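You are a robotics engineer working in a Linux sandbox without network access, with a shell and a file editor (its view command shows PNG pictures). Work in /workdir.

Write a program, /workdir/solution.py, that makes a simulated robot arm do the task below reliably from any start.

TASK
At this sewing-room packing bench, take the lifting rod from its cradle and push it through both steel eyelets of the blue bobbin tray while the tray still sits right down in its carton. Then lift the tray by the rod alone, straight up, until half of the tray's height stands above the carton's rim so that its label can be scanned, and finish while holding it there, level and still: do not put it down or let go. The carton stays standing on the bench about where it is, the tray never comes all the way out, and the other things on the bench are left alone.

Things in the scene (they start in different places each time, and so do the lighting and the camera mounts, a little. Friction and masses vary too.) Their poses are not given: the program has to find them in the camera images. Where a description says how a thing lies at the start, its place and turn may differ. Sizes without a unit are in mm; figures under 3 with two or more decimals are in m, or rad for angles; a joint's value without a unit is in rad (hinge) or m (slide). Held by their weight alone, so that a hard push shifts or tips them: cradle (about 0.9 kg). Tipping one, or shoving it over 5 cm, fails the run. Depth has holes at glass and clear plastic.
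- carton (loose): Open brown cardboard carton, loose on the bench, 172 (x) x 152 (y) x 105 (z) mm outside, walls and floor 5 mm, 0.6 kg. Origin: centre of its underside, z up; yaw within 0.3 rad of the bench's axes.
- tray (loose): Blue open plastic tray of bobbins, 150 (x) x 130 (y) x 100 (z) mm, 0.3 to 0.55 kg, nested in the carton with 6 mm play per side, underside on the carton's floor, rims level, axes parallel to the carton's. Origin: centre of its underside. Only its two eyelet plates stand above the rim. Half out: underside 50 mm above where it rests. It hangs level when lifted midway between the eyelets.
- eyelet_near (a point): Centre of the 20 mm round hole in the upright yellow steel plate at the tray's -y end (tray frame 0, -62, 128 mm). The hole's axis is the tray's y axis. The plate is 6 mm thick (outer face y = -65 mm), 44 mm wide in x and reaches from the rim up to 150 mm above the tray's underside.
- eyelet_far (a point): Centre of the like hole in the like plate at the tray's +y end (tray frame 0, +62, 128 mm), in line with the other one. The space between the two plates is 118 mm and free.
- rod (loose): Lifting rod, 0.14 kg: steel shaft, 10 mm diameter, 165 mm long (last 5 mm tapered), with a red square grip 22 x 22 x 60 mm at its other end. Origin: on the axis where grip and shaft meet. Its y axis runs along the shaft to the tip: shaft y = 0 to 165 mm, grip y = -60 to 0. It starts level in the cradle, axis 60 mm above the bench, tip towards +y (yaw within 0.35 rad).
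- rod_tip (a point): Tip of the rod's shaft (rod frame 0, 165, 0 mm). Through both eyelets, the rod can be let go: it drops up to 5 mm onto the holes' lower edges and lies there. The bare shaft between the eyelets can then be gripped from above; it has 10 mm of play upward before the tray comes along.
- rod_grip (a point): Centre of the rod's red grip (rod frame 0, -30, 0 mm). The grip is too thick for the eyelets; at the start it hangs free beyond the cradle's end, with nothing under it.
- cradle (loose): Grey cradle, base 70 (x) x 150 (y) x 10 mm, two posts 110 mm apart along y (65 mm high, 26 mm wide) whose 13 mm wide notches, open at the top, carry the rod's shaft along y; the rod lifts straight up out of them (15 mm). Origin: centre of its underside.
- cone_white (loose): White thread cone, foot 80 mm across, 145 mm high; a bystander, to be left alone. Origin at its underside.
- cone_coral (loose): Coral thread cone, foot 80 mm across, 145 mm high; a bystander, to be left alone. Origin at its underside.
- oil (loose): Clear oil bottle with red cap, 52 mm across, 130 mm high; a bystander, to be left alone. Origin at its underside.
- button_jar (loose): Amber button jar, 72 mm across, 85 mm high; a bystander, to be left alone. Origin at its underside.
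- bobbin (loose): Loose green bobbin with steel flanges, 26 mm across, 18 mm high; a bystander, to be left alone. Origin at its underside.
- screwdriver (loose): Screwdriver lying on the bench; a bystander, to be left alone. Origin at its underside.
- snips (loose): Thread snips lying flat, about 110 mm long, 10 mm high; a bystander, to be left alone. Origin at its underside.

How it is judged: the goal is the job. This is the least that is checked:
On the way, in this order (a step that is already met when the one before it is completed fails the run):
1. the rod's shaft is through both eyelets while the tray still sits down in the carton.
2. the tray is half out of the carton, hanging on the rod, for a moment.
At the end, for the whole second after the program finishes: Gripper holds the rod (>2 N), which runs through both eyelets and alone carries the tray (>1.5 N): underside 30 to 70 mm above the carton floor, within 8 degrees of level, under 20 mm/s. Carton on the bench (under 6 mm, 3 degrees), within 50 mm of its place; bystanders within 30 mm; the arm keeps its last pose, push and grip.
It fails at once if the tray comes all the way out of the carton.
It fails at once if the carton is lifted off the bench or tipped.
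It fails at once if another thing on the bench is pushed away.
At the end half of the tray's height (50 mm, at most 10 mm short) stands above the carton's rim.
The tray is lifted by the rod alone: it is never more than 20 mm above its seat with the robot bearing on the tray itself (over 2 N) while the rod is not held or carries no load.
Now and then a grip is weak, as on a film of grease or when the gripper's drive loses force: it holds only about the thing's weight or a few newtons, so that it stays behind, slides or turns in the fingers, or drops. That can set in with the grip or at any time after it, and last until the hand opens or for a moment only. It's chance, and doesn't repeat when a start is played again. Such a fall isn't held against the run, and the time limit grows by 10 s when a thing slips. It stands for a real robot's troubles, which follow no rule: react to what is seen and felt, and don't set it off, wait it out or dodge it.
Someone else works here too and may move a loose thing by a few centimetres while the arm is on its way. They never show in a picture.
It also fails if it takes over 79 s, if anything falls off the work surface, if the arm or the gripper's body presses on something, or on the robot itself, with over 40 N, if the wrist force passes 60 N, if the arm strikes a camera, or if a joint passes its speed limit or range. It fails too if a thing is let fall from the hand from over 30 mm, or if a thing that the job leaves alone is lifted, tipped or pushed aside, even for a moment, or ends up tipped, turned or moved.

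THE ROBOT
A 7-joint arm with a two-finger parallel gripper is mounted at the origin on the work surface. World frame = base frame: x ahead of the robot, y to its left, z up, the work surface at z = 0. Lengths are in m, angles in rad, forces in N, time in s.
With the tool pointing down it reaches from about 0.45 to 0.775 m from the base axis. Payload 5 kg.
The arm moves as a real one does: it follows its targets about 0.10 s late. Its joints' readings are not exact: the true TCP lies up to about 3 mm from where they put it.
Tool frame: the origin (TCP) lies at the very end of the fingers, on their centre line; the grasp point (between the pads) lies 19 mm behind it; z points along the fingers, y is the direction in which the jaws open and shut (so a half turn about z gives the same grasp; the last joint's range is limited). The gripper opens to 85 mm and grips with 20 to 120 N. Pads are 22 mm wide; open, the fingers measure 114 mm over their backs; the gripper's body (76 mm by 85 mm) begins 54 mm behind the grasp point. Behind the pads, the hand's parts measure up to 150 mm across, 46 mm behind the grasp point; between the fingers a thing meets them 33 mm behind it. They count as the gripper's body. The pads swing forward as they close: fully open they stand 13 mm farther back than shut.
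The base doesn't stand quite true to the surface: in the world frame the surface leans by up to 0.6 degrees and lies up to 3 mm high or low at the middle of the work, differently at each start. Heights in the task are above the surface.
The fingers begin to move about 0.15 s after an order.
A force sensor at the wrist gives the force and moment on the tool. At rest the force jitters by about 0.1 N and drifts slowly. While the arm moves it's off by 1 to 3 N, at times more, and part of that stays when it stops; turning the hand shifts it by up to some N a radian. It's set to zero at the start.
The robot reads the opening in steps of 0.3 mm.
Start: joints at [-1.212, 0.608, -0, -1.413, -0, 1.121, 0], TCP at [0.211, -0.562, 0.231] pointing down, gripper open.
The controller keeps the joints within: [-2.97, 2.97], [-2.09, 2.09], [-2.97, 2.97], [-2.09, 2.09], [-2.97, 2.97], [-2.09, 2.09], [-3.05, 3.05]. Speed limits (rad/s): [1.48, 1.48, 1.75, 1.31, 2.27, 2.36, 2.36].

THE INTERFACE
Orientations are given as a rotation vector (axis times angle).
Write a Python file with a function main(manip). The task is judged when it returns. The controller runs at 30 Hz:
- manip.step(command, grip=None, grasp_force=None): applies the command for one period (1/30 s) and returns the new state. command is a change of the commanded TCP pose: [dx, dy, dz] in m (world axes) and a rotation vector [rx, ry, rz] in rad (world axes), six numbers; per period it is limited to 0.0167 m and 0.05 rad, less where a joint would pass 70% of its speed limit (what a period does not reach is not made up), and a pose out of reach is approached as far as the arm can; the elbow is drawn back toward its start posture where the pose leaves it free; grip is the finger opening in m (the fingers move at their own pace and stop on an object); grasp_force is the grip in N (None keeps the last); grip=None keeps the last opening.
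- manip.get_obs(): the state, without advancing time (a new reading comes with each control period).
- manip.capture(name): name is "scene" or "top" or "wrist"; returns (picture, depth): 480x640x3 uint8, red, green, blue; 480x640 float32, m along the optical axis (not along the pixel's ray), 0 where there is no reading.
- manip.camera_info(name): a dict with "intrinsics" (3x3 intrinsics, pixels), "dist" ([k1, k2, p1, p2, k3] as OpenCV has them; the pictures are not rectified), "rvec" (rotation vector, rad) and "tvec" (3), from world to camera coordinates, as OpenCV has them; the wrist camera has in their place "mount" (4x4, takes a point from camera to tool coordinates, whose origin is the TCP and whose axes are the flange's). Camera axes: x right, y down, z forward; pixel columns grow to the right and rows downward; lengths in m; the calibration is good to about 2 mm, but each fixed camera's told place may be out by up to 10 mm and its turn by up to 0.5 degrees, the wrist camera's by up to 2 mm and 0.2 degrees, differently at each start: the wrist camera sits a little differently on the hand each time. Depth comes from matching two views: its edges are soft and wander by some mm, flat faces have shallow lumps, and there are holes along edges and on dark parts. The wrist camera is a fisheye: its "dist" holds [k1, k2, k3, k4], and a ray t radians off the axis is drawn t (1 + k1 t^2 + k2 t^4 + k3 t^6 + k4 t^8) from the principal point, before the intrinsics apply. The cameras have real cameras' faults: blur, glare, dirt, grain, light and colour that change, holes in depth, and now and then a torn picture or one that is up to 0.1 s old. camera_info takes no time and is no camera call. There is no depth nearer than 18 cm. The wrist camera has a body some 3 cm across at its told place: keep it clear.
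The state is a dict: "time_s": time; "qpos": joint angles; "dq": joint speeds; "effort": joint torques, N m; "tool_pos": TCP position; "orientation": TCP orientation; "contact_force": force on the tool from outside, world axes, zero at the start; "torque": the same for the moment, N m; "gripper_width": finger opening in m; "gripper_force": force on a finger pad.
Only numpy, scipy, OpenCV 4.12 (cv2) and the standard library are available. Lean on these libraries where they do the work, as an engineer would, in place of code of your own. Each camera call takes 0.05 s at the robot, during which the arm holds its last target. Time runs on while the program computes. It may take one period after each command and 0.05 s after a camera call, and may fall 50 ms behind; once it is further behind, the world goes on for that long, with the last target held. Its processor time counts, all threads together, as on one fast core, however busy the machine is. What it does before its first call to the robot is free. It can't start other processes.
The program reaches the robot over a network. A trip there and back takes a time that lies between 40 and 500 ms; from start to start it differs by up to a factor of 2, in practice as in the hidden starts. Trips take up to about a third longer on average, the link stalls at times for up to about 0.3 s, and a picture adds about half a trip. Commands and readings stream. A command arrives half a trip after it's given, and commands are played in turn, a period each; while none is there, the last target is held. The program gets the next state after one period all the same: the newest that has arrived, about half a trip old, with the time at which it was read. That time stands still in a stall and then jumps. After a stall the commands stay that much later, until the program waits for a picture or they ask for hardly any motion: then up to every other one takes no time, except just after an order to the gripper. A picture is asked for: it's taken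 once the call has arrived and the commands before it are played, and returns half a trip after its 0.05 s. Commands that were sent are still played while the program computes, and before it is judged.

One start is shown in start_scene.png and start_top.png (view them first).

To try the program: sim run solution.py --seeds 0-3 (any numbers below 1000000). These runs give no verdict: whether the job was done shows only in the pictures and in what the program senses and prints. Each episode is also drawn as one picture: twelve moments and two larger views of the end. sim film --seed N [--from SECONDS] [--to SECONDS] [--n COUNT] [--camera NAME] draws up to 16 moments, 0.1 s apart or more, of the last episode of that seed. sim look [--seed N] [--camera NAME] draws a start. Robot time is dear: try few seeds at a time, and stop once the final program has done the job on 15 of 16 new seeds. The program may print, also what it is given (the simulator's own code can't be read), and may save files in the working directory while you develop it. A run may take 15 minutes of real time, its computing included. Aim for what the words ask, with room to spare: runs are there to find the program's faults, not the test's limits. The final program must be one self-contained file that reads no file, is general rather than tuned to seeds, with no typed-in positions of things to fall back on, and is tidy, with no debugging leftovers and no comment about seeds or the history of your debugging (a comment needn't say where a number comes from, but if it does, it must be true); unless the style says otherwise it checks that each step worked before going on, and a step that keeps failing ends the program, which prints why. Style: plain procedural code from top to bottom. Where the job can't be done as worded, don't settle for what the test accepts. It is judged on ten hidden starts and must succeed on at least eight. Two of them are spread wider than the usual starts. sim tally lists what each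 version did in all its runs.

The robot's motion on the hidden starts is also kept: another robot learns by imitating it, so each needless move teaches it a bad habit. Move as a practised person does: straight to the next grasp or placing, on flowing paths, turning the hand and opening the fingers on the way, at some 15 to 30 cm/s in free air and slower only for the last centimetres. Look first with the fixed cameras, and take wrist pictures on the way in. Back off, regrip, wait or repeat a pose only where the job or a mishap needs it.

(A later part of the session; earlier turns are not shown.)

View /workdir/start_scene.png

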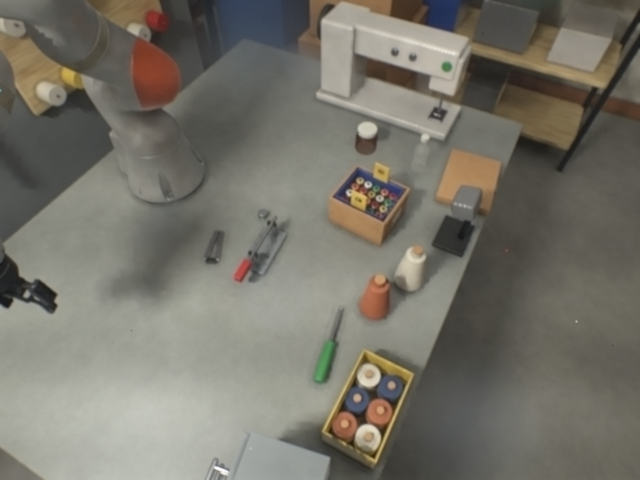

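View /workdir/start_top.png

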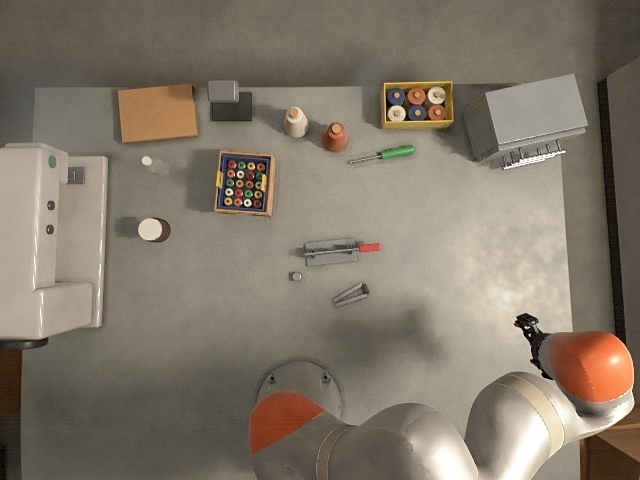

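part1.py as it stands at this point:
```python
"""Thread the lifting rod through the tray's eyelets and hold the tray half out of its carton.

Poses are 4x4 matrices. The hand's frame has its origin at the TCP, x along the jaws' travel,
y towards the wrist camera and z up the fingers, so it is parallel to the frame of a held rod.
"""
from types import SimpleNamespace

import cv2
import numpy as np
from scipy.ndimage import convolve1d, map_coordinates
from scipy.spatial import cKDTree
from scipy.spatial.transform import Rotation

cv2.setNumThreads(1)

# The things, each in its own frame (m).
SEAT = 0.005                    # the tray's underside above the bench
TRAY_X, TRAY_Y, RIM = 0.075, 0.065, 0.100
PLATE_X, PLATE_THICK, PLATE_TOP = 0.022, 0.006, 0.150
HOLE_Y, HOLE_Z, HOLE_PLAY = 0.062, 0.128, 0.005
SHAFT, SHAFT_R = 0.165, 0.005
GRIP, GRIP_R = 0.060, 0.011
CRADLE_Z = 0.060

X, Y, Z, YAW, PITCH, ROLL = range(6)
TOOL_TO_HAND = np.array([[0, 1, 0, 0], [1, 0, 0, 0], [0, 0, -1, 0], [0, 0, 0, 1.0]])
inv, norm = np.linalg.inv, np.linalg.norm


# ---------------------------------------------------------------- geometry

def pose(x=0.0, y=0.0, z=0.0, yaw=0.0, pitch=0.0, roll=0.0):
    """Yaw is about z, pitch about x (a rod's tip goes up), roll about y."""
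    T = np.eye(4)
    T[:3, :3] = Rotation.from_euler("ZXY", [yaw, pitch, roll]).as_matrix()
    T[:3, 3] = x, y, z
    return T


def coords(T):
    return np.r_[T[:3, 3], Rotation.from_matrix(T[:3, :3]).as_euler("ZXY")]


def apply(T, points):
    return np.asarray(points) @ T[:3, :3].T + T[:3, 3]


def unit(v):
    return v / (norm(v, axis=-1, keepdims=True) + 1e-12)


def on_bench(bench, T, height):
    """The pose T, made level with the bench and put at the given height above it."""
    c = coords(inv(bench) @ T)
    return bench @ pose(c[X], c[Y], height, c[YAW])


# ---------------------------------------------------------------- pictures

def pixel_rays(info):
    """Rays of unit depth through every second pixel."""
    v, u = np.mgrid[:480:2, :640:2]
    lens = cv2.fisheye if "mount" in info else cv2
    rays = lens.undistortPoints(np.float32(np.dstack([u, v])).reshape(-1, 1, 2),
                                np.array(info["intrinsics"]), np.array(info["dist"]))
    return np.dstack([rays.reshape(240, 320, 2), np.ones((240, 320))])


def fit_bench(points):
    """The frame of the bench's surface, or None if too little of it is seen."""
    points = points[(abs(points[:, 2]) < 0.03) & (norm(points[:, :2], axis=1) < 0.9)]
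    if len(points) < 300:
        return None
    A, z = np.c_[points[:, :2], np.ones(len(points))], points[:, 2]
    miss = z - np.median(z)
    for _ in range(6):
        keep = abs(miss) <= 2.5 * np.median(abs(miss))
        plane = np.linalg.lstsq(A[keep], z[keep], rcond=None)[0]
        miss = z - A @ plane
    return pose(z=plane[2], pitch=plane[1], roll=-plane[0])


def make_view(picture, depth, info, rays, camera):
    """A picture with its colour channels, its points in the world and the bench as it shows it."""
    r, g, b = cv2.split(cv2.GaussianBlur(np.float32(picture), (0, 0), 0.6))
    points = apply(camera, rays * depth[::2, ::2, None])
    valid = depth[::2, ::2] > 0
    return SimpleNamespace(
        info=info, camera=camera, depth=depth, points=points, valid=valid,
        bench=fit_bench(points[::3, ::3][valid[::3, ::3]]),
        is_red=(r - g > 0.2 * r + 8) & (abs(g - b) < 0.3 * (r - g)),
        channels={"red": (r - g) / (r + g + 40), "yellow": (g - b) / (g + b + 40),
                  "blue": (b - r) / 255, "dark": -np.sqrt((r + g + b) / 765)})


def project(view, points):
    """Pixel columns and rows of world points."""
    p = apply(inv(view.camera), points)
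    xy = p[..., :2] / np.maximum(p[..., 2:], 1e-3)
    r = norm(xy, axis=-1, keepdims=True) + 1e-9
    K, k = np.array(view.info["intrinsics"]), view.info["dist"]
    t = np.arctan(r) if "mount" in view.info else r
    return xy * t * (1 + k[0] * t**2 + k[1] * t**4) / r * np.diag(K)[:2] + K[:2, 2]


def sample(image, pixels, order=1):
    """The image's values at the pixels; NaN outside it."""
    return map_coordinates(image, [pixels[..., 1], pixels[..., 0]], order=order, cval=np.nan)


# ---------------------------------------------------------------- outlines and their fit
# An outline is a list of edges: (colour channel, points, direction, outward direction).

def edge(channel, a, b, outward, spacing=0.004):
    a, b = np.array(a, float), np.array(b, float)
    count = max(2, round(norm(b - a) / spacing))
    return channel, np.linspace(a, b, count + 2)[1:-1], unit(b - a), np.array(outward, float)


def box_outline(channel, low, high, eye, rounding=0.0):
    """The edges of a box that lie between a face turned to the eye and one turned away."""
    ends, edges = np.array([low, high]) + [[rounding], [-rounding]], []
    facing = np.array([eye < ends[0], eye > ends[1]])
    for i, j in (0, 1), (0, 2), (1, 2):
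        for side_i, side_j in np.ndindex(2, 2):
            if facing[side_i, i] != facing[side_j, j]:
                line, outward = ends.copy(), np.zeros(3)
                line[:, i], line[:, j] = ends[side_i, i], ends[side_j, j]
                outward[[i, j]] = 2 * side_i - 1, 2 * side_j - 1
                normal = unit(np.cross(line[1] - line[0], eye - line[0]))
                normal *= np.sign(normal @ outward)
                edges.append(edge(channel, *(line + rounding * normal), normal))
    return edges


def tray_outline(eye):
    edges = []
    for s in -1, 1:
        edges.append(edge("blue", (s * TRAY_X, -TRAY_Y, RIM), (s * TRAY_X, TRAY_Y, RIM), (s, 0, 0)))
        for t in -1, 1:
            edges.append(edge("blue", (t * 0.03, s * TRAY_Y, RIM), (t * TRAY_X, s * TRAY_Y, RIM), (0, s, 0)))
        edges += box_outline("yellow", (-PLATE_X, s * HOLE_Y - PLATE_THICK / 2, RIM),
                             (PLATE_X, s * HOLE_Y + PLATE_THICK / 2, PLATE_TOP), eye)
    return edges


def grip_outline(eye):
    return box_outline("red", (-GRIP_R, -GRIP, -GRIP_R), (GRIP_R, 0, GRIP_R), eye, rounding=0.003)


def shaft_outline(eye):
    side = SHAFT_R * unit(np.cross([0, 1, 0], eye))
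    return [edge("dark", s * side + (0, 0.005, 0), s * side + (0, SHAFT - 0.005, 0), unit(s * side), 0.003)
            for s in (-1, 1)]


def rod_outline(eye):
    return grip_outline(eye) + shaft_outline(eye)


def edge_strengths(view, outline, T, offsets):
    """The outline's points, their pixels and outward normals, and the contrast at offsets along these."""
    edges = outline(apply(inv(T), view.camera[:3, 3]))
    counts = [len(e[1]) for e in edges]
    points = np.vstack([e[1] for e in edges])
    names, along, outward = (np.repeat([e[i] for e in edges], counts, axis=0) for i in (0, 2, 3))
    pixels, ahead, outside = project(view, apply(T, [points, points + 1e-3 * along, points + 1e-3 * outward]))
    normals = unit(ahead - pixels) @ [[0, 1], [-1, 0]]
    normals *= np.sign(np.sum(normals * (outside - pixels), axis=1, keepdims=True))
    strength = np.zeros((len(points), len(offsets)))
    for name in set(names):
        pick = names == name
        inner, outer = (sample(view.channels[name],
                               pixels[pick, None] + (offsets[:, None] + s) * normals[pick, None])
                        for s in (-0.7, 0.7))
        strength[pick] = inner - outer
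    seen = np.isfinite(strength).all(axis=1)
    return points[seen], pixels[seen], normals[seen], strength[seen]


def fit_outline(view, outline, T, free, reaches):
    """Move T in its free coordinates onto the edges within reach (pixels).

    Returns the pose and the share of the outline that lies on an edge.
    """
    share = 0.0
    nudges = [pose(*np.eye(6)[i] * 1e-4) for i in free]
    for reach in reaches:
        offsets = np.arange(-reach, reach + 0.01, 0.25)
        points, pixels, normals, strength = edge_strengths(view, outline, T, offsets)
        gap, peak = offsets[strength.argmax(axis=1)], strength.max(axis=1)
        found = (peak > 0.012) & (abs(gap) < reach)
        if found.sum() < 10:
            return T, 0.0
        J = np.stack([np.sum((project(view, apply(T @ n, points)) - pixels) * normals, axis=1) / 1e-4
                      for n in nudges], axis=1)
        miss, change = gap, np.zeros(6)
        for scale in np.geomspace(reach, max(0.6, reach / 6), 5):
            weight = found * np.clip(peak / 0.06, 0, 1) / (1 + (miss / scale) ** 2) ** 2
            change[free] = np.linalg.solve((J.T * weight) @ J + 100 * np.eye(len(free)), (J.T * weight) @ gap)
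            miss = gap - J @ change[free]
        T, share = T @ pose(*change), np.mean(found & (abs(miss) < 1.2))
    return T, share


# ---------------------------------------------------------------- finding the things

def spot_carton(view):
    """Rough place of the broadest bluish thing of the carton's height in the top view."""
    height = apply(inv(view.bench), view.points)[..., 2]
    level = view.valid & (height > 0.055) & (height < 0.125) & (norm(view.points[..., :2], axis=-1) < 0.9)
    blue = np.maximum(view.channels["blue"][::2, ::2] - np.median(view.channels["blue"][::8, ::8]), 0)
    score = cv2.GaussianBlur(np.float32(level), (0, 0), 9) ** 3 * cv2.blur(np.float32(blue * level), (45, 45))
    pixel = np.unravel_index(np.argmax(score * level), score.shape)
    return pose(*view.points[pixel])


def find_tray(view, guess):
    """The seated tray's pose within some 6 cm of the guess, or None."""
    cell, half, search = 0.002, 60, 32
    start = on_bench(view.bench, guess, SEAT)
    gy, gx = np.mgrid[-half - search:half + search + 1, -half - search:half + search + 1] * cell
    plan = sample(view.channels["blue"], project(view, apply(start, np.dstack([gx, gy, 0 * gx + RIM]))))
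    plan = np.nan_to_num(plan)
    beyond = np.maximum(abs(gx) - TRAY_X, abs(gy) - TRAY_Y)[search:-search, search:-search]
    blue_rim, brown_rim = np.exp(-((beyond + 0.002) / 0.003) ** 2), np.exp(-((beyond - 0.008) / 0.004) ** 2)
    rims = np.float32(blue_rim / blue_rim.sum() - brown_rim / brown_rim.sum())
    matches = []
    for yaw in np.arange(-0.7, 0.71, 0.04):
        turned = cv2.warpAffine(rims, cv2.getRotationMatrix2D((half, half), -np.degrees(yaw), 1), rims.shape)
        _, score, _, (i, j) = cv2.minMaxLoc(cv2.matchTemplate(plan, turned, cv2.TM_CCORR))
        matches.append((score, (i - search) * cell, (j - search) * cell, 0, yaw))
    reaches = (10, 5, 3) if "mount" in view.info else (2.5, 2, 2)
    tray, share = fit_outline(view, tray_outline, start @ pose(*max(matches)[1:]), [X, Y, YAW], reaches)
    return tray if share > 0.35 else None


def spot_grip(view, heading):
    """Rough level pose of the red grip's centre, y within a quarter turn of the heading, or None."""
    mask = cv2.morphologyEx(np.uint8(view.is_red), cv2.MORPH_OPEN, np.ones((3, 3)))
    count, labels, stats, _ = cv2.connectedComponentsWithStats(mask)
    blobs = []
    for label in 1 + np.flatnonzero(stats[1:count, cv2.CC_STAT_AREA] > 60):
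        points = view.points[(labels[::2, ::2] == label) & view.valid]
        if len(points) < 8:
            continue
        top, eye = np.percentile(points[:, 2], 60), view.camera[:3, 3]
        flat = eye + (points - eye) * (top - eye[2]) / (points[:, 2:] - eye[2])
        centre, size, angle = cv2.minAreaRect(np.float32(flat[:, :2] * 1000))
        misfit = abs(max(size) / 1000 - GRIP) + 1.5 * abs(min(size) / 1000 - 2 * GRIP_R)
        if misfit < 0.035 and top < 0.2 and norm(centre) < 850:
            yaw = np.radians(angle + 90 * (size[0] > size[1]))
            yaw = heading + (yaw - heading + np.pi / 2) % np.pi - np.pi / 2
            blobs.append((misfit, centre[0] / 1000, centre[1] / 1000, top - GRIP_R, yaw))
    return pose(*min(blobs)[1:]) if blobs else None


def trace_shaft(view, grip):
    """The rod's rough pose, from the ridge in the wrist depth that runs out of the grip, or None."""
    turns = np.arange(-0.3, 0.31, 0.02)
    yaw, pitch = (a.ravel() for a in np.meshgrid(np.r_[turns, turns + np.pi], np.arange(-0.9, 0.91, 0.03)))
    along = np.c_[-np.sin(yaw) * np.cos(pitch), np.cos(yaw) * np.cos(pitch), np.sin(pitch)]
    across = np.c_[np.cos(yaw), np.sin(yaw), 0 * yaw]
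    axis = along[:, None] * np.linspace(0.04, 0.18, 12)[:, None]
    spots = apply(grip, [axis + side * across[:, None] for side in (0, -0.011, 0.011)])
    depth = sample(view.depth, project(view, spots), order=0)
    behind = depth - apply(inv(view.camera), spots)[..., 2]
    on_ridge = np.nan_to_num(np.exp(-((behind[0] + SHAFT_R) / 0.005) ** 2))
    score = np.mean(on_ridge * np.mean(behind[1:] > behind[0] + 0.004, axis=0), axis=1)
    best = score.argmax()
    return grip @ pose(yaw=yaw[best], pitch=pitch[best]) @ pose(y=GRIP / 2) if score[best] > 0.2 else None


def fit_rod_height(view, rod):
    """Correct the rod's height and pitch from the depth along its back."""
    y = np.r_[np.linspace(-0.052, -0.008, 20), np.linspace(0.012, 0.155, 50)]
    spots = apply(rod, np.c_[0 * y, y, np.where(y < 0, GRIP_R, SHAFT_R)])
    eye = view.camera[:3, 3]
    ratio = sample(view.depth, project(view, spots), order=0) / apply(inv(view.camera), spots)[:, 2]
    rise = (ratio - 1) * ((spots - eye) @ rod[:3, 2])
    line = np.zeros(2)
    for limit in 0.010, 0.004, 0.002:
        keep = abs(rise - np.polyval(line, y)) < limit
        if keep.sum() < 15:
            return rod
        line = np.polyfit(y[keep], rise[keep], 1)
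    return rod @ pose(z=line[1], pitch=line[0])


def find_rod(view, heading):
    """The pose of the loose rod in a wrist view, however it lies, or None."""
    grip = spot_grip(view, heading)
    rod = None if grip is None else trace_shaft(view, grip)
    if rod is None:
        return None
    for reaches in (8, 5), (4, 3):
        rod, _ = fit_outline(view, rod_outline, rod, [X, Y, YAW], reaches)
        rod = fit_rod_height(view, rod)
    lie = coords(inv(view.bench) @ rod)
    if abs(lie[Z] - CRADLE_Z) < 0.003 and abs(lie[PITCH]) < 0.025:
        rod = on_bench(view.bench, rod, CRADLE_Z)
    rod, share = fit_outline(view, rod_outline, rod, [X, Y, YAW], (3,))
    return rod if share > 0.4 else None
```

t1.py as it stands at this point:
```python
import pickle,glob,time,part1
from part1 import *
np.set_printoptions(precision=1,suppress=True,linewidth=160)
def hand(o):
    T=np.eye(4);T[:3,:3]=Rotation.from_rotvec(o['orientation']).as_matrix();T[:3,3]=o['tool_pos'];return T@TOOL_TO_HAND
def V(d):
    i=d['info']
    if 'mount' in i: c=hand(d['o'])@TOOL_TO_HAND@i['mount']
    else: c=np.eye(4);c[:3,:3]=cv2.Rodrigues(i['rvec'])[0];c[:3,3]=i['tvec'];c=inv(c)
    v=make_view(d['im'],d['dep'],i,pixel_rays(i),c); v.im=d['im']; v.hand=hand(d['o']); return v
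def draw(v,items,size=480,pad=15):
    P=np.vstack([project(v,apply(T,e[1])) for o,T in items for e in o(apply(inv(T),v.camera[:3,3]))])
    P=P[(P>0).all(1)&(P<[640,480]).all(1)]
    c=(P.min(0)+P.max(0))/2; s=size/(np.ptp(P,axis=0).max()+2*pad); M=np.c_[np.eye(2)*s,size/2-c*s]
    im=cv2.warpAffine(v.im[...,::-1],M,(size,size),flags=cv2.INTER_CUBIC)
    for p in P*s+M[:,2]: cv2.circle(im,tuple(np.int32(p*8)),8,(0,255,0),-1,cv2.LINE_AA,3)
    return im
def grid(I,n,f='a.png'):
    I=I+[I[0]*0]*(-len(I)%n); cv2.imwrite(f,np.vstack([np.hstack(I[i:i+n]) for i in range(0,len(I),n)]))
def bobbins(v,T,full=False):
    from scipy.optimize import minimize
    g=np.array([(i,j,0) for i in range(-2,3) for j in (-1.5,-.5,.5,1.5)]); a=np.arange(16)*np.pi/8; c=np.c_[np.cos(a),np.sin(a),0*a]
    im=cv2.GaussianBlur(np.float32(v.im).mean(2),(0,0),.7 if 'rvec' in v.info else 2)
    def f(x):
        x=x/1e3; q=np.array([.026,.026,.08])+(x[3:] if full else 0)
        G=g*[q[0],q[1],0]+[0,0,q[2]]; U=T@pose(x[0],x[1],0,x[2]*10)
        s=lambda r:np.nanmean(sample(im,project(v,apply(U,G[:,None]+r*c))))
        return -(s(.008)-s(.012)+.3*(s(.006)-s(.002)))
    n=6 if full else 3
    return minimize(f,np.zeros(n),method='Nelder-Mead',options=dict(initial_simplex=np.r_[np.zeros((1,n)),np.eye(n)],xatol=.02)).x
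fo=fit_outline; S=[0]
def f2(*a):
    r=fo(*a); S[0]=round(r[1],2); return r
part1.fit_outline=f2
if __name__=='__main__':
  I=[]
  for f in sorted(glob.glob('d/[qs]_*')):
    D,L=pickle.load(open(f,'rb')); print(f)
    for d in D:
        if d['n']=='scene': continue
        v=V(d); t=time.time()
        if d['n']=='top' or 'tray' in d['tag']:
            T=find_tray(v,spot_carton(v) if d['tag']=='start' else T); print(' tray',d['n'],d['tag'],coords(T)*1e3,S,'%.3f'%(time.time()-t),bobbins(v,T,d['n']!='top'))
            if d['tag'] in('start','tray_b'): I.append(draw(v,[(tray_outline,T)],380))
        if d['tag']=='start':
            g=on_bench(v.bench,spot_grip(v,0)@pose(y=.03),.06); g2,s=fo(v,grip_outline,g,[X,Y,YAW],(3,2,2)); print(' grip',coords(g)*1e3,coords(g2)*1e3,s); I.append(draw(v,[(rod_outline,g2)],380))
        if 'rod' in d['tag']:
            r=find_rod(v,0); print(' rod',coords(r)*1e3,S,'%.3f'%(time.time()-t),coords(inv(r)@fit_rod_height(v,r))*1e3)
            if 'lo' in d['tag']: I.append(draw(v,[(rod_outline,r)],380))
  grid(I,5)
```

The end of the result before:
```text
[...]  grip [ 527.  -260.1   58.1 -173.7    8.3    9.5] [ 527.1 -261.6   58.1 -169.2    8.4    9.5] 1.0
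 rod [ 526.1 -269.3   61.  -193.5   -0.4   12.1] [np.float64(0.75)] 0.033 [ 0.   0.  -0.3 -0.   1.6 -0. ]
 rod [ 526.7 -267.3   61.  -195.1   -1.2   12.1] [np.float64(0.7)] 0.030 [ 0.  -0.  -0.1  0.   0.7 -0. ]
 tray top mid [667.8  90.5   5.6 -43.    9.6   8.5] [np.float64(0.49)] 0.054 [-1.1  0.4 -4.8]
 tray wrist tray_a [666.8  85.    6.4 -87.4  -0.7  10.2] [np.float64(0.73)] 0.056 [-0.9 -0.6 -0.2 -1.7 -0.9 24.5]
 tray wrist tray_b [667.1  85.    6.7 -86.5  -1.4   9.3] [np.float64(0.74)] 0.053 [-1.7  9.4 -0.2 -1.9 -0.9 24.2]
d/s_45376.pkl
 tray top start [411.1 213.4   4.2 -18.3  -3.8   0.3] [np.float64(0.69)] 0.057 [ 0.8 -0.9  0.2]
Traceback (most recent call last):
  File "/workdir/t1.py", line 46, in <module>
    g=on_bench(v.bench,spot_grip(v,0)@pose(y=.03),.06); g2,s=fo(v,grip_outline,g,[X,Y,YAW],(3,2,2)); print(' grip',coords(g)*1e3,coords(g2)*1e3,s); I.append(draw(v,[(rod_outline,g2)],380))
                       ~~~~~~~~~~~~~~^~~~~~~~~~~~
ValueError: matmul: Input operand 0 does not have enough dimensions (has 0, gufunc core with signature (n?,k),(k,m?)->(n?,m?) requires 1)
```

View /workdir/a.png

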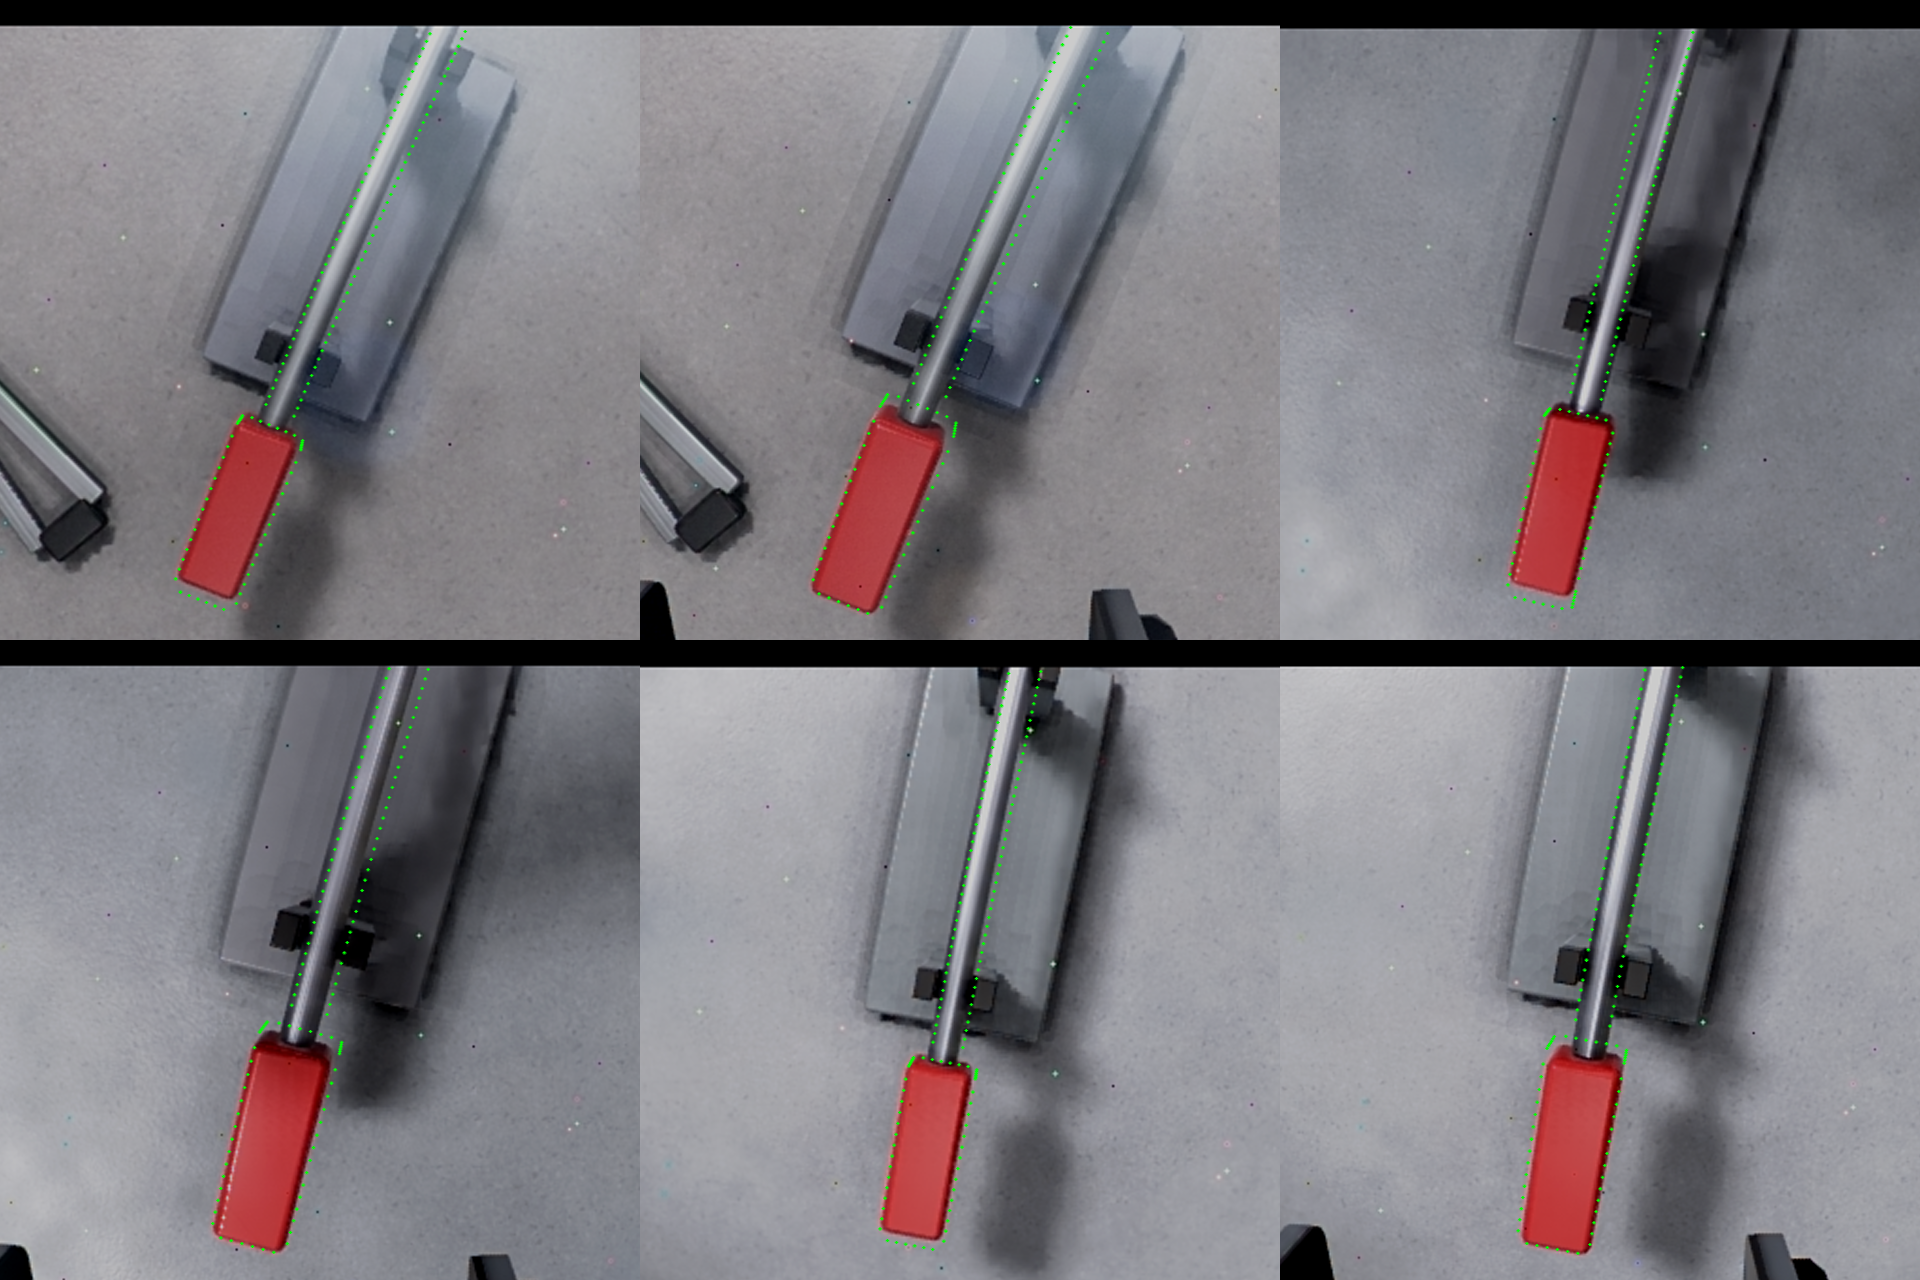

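```bash
cd /workdir; python3 -c "
from t1 import *
I=[]
gy,gx=np.mgrid[-240:240,-240:240]*.0004
def orth(v,T,z): return cv2.remap(v.im[...,::-1].copy(),np.float32(project(v,apply(T,np.dstack([gx,-gy,0*gx+z])))),None,cv2.INTER_CUBIC)
def g(a): return cv2.cvtColor(np.uint8(np.clip(a,0,255)),8)
for f in sorted(glob.glob('d/q_*')):
  D,L=pickle.load(open(f,'rb'))
  v=V(D[0]);T=find_tray(v,spot_carton(v)); w=V(D[8]); U=find_tray(w,T); t=orth(v,T,.1); tf=np.float32(t)
  I+=[orth(w,U,.1),t,g(128+2*(tf[...,0]-tf[...,2])),g(tf.mean(2)*1.3)]
  from scipy.optimize import minimize
  VV=[(w,U)];w=V(D[7]);VV.append((w,find_tray(w,T)))
  G=np.array([(i,j,0) for i in range(-2,3) for j in (-1.5,-.5,.5,1.5)]); a=np.arange(16)*np.pi/8; c=np.c_[np.cos(a),np.sin(a),0*a]
  ims=[cv2.GaussianBlur(np.float32(w.im).max(2),(0,0),1.5) for w,_ in VV]
  def F(x):
    x=x/1e3;P=G*[x[0],x[1],0]+[x[3],x[4],x[2]]
    s=lambda r:sum(np.nanmean(sample(im,project(w,apply(U,P[:,None]+r*c)))) for im,(w,U) in zip(ims,VV))
    return s(.0025)-s(.0055)
  print(minimize(F,[27,27,80,.1,.1],method='Powell').x)
grid(I,4)
D,L=pickle.load(open('d/s_45376.pkl','rb'));print(D[0]['im'][225:236,425],D[0]['im'][130,340])
"
```

View /workdir/a.png

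```text
[27.  27.9 78.7 -0.  -0.4]
[26.9 28.  79.4  0.2  0.3]
[26.9 27.9 80.6  0.2 -0.1]
[[253 236 223]
 [255 226 212]
 [241 200 184]
 [246 195 179]
 [251 195 178]
 [252 195 178]
 [251 196 180]
 [246 197 182]
 [235 197 183]
 [255 239 228]
 [255 251 243]] [255 221 190]
```

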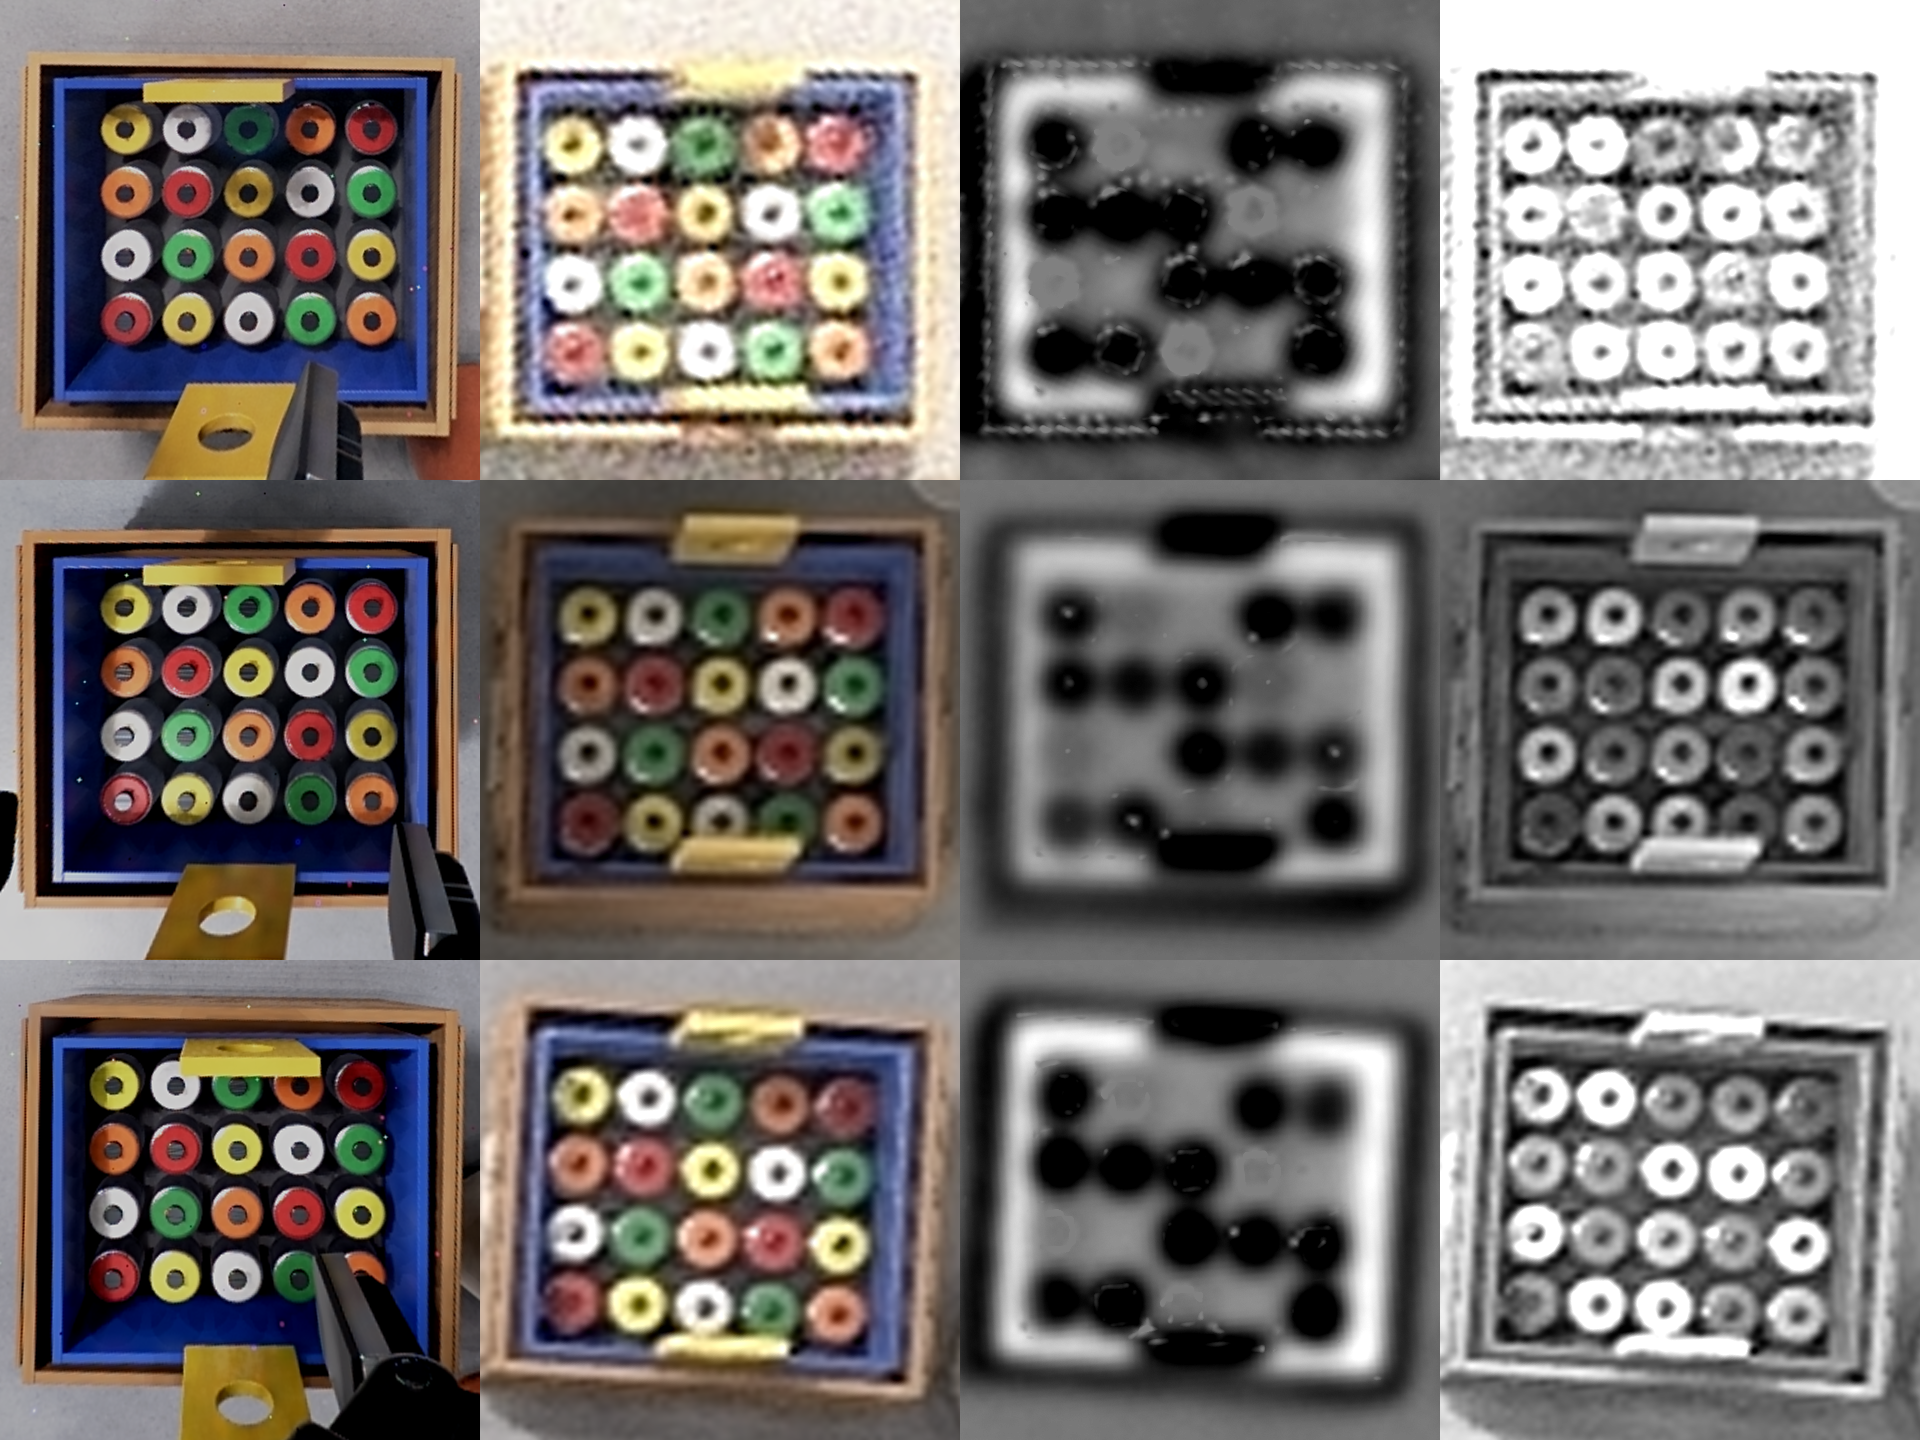

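```bash
cd /workdir; python3 - <<'E'
s=open('part1.py').read()
def R(a,b):
    global s
    assert a in s,a
    s=s.replace(a,b)
R('SHAFT, SHAFT_R =','''BOBBINS = [(0.027 * i, 0.028 * j, 0.080) for i in range(-2, 3) for j in (-1.5, -0.5, 0.5, 1.5)]
BOBBIN_R = 0.0105
SHAFT, SHAFT_R =''')
R("    points = apply(camera, rays","    bright = np.sqrt((0.3 * r + 0.59 * g + 0.11 * b) / 255)\n    points = apply(camera, rays")
R("is_red=(r - g > 0.2 * r + 8) & (abs(g - b) < 0.3 * (r - g)),","rgb=(r, g, b),")
R('"dark": -np.sqrt((r + g + b) / 765)','"bright": bright, "dark": -bright')
R("def grip_outline(eye):",'''def bobbins_outline(eye):
    angle = np.tile(np.arange(12) * np.pi / 6, len(BOBBINS))
    outward = np.c_[np.cos(angle), np.sin(angle), 0 * angle]
    return [("bright", np.repeat(BOBBINS, 12, axis=0) + BOBBIN_R * outward, np.cross([0, 0, 1], outward), outward)]


def grip_outline(eye):''')
R('''    counts = [len(e[1]) for e in edges]
    points = np.vstack([e[1] for e in edges])
    names, along, outward = (np.repeat([e[i] for e in edges], counts, axis=0) for i in (0, 2, 3))
''','''    names = np.repeat([e[0] for e in edges], [len(e[1]) for e in edges])
    points, along, outward = (np.vstack([np.broadcast_to(e[i], e[1].shape) for e in edges]) for i in (1, 2, 3))
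''')
R('''    reaches = (10, 5, 3) if "mount" in view.info else (2.5, 2, 2)
    tray, share = fit_outline(view, tray_outline, start @ pose(*max(matches)[1:]), [X, Y, YAW], reaches)
''','''    outline, reaches = (tray_outline, (10, 5, 3)) if "mount" in view.info else (bobbins_outline, (3, 3, 2, 1.5))
    tray, share = fit_outline(view, outline, start @ pose(*max(matches)[1:]), [X, Y, YAW], reaches)
''')
a=s.index('def spot_grip');b=s.index('        if len(points) < 8')
s=s[:a]+'''def spot_grip(view, heading, tray):
    """Rough level pose of the red grip's centre, y within a quarter turn of the heading, or None."""
    r, g, b = view.rgb
    red, yellow = (c[::2, ::2] - np.median(c[::8, ::8]) for c in (r - g, g - b))
    in_tray = np.all(abs(apply(inv(tray), view.points)) < (TRAY_X, TRAY_Y, RIM), axis=-1)
    count, labels, stats, _ = cv2.connectedComponentsWithStats(np.uint8((red > 22) & (abs(yellow) < 0.6 * red)))
    blobs = []
    for label in 1 + np.flatnonzero(stats[1:count, cv2.CC_STAT_AREA] > 15):
        blob = labels == label
        blob &= red > 0.5 * np.percentile(red[blob], 90)
        points = view.points[blob & view.valid & ~in_tray]
'''+s[b:]
R("blobs.append((misfit, centre[0]","orange = yellow[blob].mean() / red[blob].mean()\n            blobs.append((misfit + 0.1 * orange, centre[0]")
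R("def find_rod(view, heading)","def find_rod(view, heading, tray)");R("grip = spot_grip(view, heading)","grip = spot_grip(view, heading, tray)")
open('part1.py','w').write(s)
s=open('t1.py').read()
R("spot_grip(v,0)","spot_grip(v,0,T)");R("find_rod(v,0)","find_rod(v,0,T)");R(",bobbins(v,T,d['n']!='top')","");R("[(tray_outline,T)]","[(tray_outline,T),(bobbins_outline,T)]")
open('t1.py','w').write(s)
E
OMP_NUM_THREADS=1 python3 t1.py
```

```text
d/q_38634.pkl
 tray top start [666.1 155.6   3.9 401.1  -1.6   6.5] [np.float64(0.98)] 0.069
 grip [ 398.4 -229.1   61.9 -403.6   -5.8    3.4] [ 397.1 -229.3   61.9 -343.3   -5.6    3.7] 1.0
 rod [ 387.2 -238.3   64.7 -397.6   -5.6    7.5] [np.float64(0.68)] 0.036 [ 0.   0.  -0.6  0.   0.2  0. ]
 rod [ 388.5 -235.5   64.1 -399.    -6.1    7.4] [np.float64(0.58)] 0.038 [ 0.   0.  -0.4  0.  -1.6 -0. ]
 tray top mid [666.2 155.6   4.7 404.4  -1.9   5.5] [np.float64(0.96)] 0.052
 tray wrist tray_a [656.6 149.7   6.5 403.4  -1.8   9. ] [np.float64(0.77)] 0.054
 tray wrist tray_b [657.1 149.9   6.5 401.7  -2.3   8.5] [np.float64(0.7)] 0.056
d/q_49856.pkl
 tray top start [571.7 221.8   7.4  75.   -0.6   2.7] [np.float64(0.95)] 0.058
 grip [ 506.1 -397.8   63.1 -299.3   -1.5    2.3] [ 503.3 -398.    63.1 -243.4   -1.4    2.3] 1.0
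 rod [ 501.  -397.1   62.4 -262.9   -4.5    4.7] [np.float64(0.81)] 0.033 [-0.  -0.  -0.4  0.   3.8 -0. ]
 rod [ 502.  -393.9   62.3 -262.9   -5.1    4.6] [np.float64(0.7)] 0.041 [ 0.   0.  -0.1  0.  -0.7  0. ]
 tray top mid [571.7 221.8   7.1  76.6  -1.    3.1] [np.float64(0.96)] 0.056
 tray wrist tray_a [571.2 224.    6.6  76.1  -4.7   3.6] [np.float64(0.86)] 0.060
 tray wrist tray_b [571.1 224.4   6.9  76.8  -5.3   2.7] [np.float64(0.67)] 0.061
d/q_52218.pkl
 tray top start [666.5  91.1   5.5 -89.1   9.1   8.8] [np.float64(0.98)] 0.059
 grip [ 525.9 -261.9   58.1 -174.7    8.3    9.6] [ 527.1 -261.6   58.1 -169.6    8.4    9.5] 1.0
 rod [ 526.1 -269.3   61.  -193.4   -0.4   12.1] [np.float64(0.75)] 0.036 [ 0.  -0.  -0.3  0.   1.5 -0. ]
 rod [ 526.6 -267.4   61.  -195.1   -1.2   12.1] [np.float64(0.7)] 0.035 [ 0.  -0.  -0.1 -0.   2.  -0. ]
 tray top mid [666.5  91.1   5.6 -89.1   9.2   8.9] [np.float64(0.97)] 0.054
 tray wrist tray_a [666.8  85.    6.4 -87.1  -0.7  10.2] [np.float64(0.71)] 0.061
 tray wrist tray_b [667.1  84.9   6.7 -86.7  -1.4   9.3] [np.float64(0.75)] 0.061
d/s_45376.pkl
 tray top start [412.4 212.4   4.2 -16.   -3.8   0.4] [np.float64(0.95)] 0.062
 grip [ 508.6 -329.1   61.2 -251.9   -3.8   -0.5] [ 505.3 -326.8   61.2 -145.5   -3.8   -0.1] 0.9761904761904762
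d/s_47387.pkl
 tray top start [ 568.8  118.8    7.5 -223.6    5.3   -0.4] [np.float64(0.97)] 0.058
 grip [ 575.2 -369.8   60.1  -11.     5.1   -1.5] [ 572.8 -369.2   60.1   29.3    5.    -1.7] 1.0
d/s_65271.pkl
 tray top start [ 546.2  125.6   12.2 -417.1   11.4   -7.2] [np.float64(0.98)] 0.059
 grip [ 571.8 -272.6   64.5   30.1    7.2  -11.4] [ 572.8 -271.4   64.5  -20.7    7.8  -11. ] 1.0
d/s_84534.pkl
 tray top start [ 637.1  223.7    5.4 -141.5   -6.3    4.7] [np.float64(0.98)] 0.060
 grip [ 505.5 -238.8   63.7  214.4   -4.2    6.5] [ 504.1 -240.3   63.7  251.6   -4.     6.7] 0.9761904761904762
```

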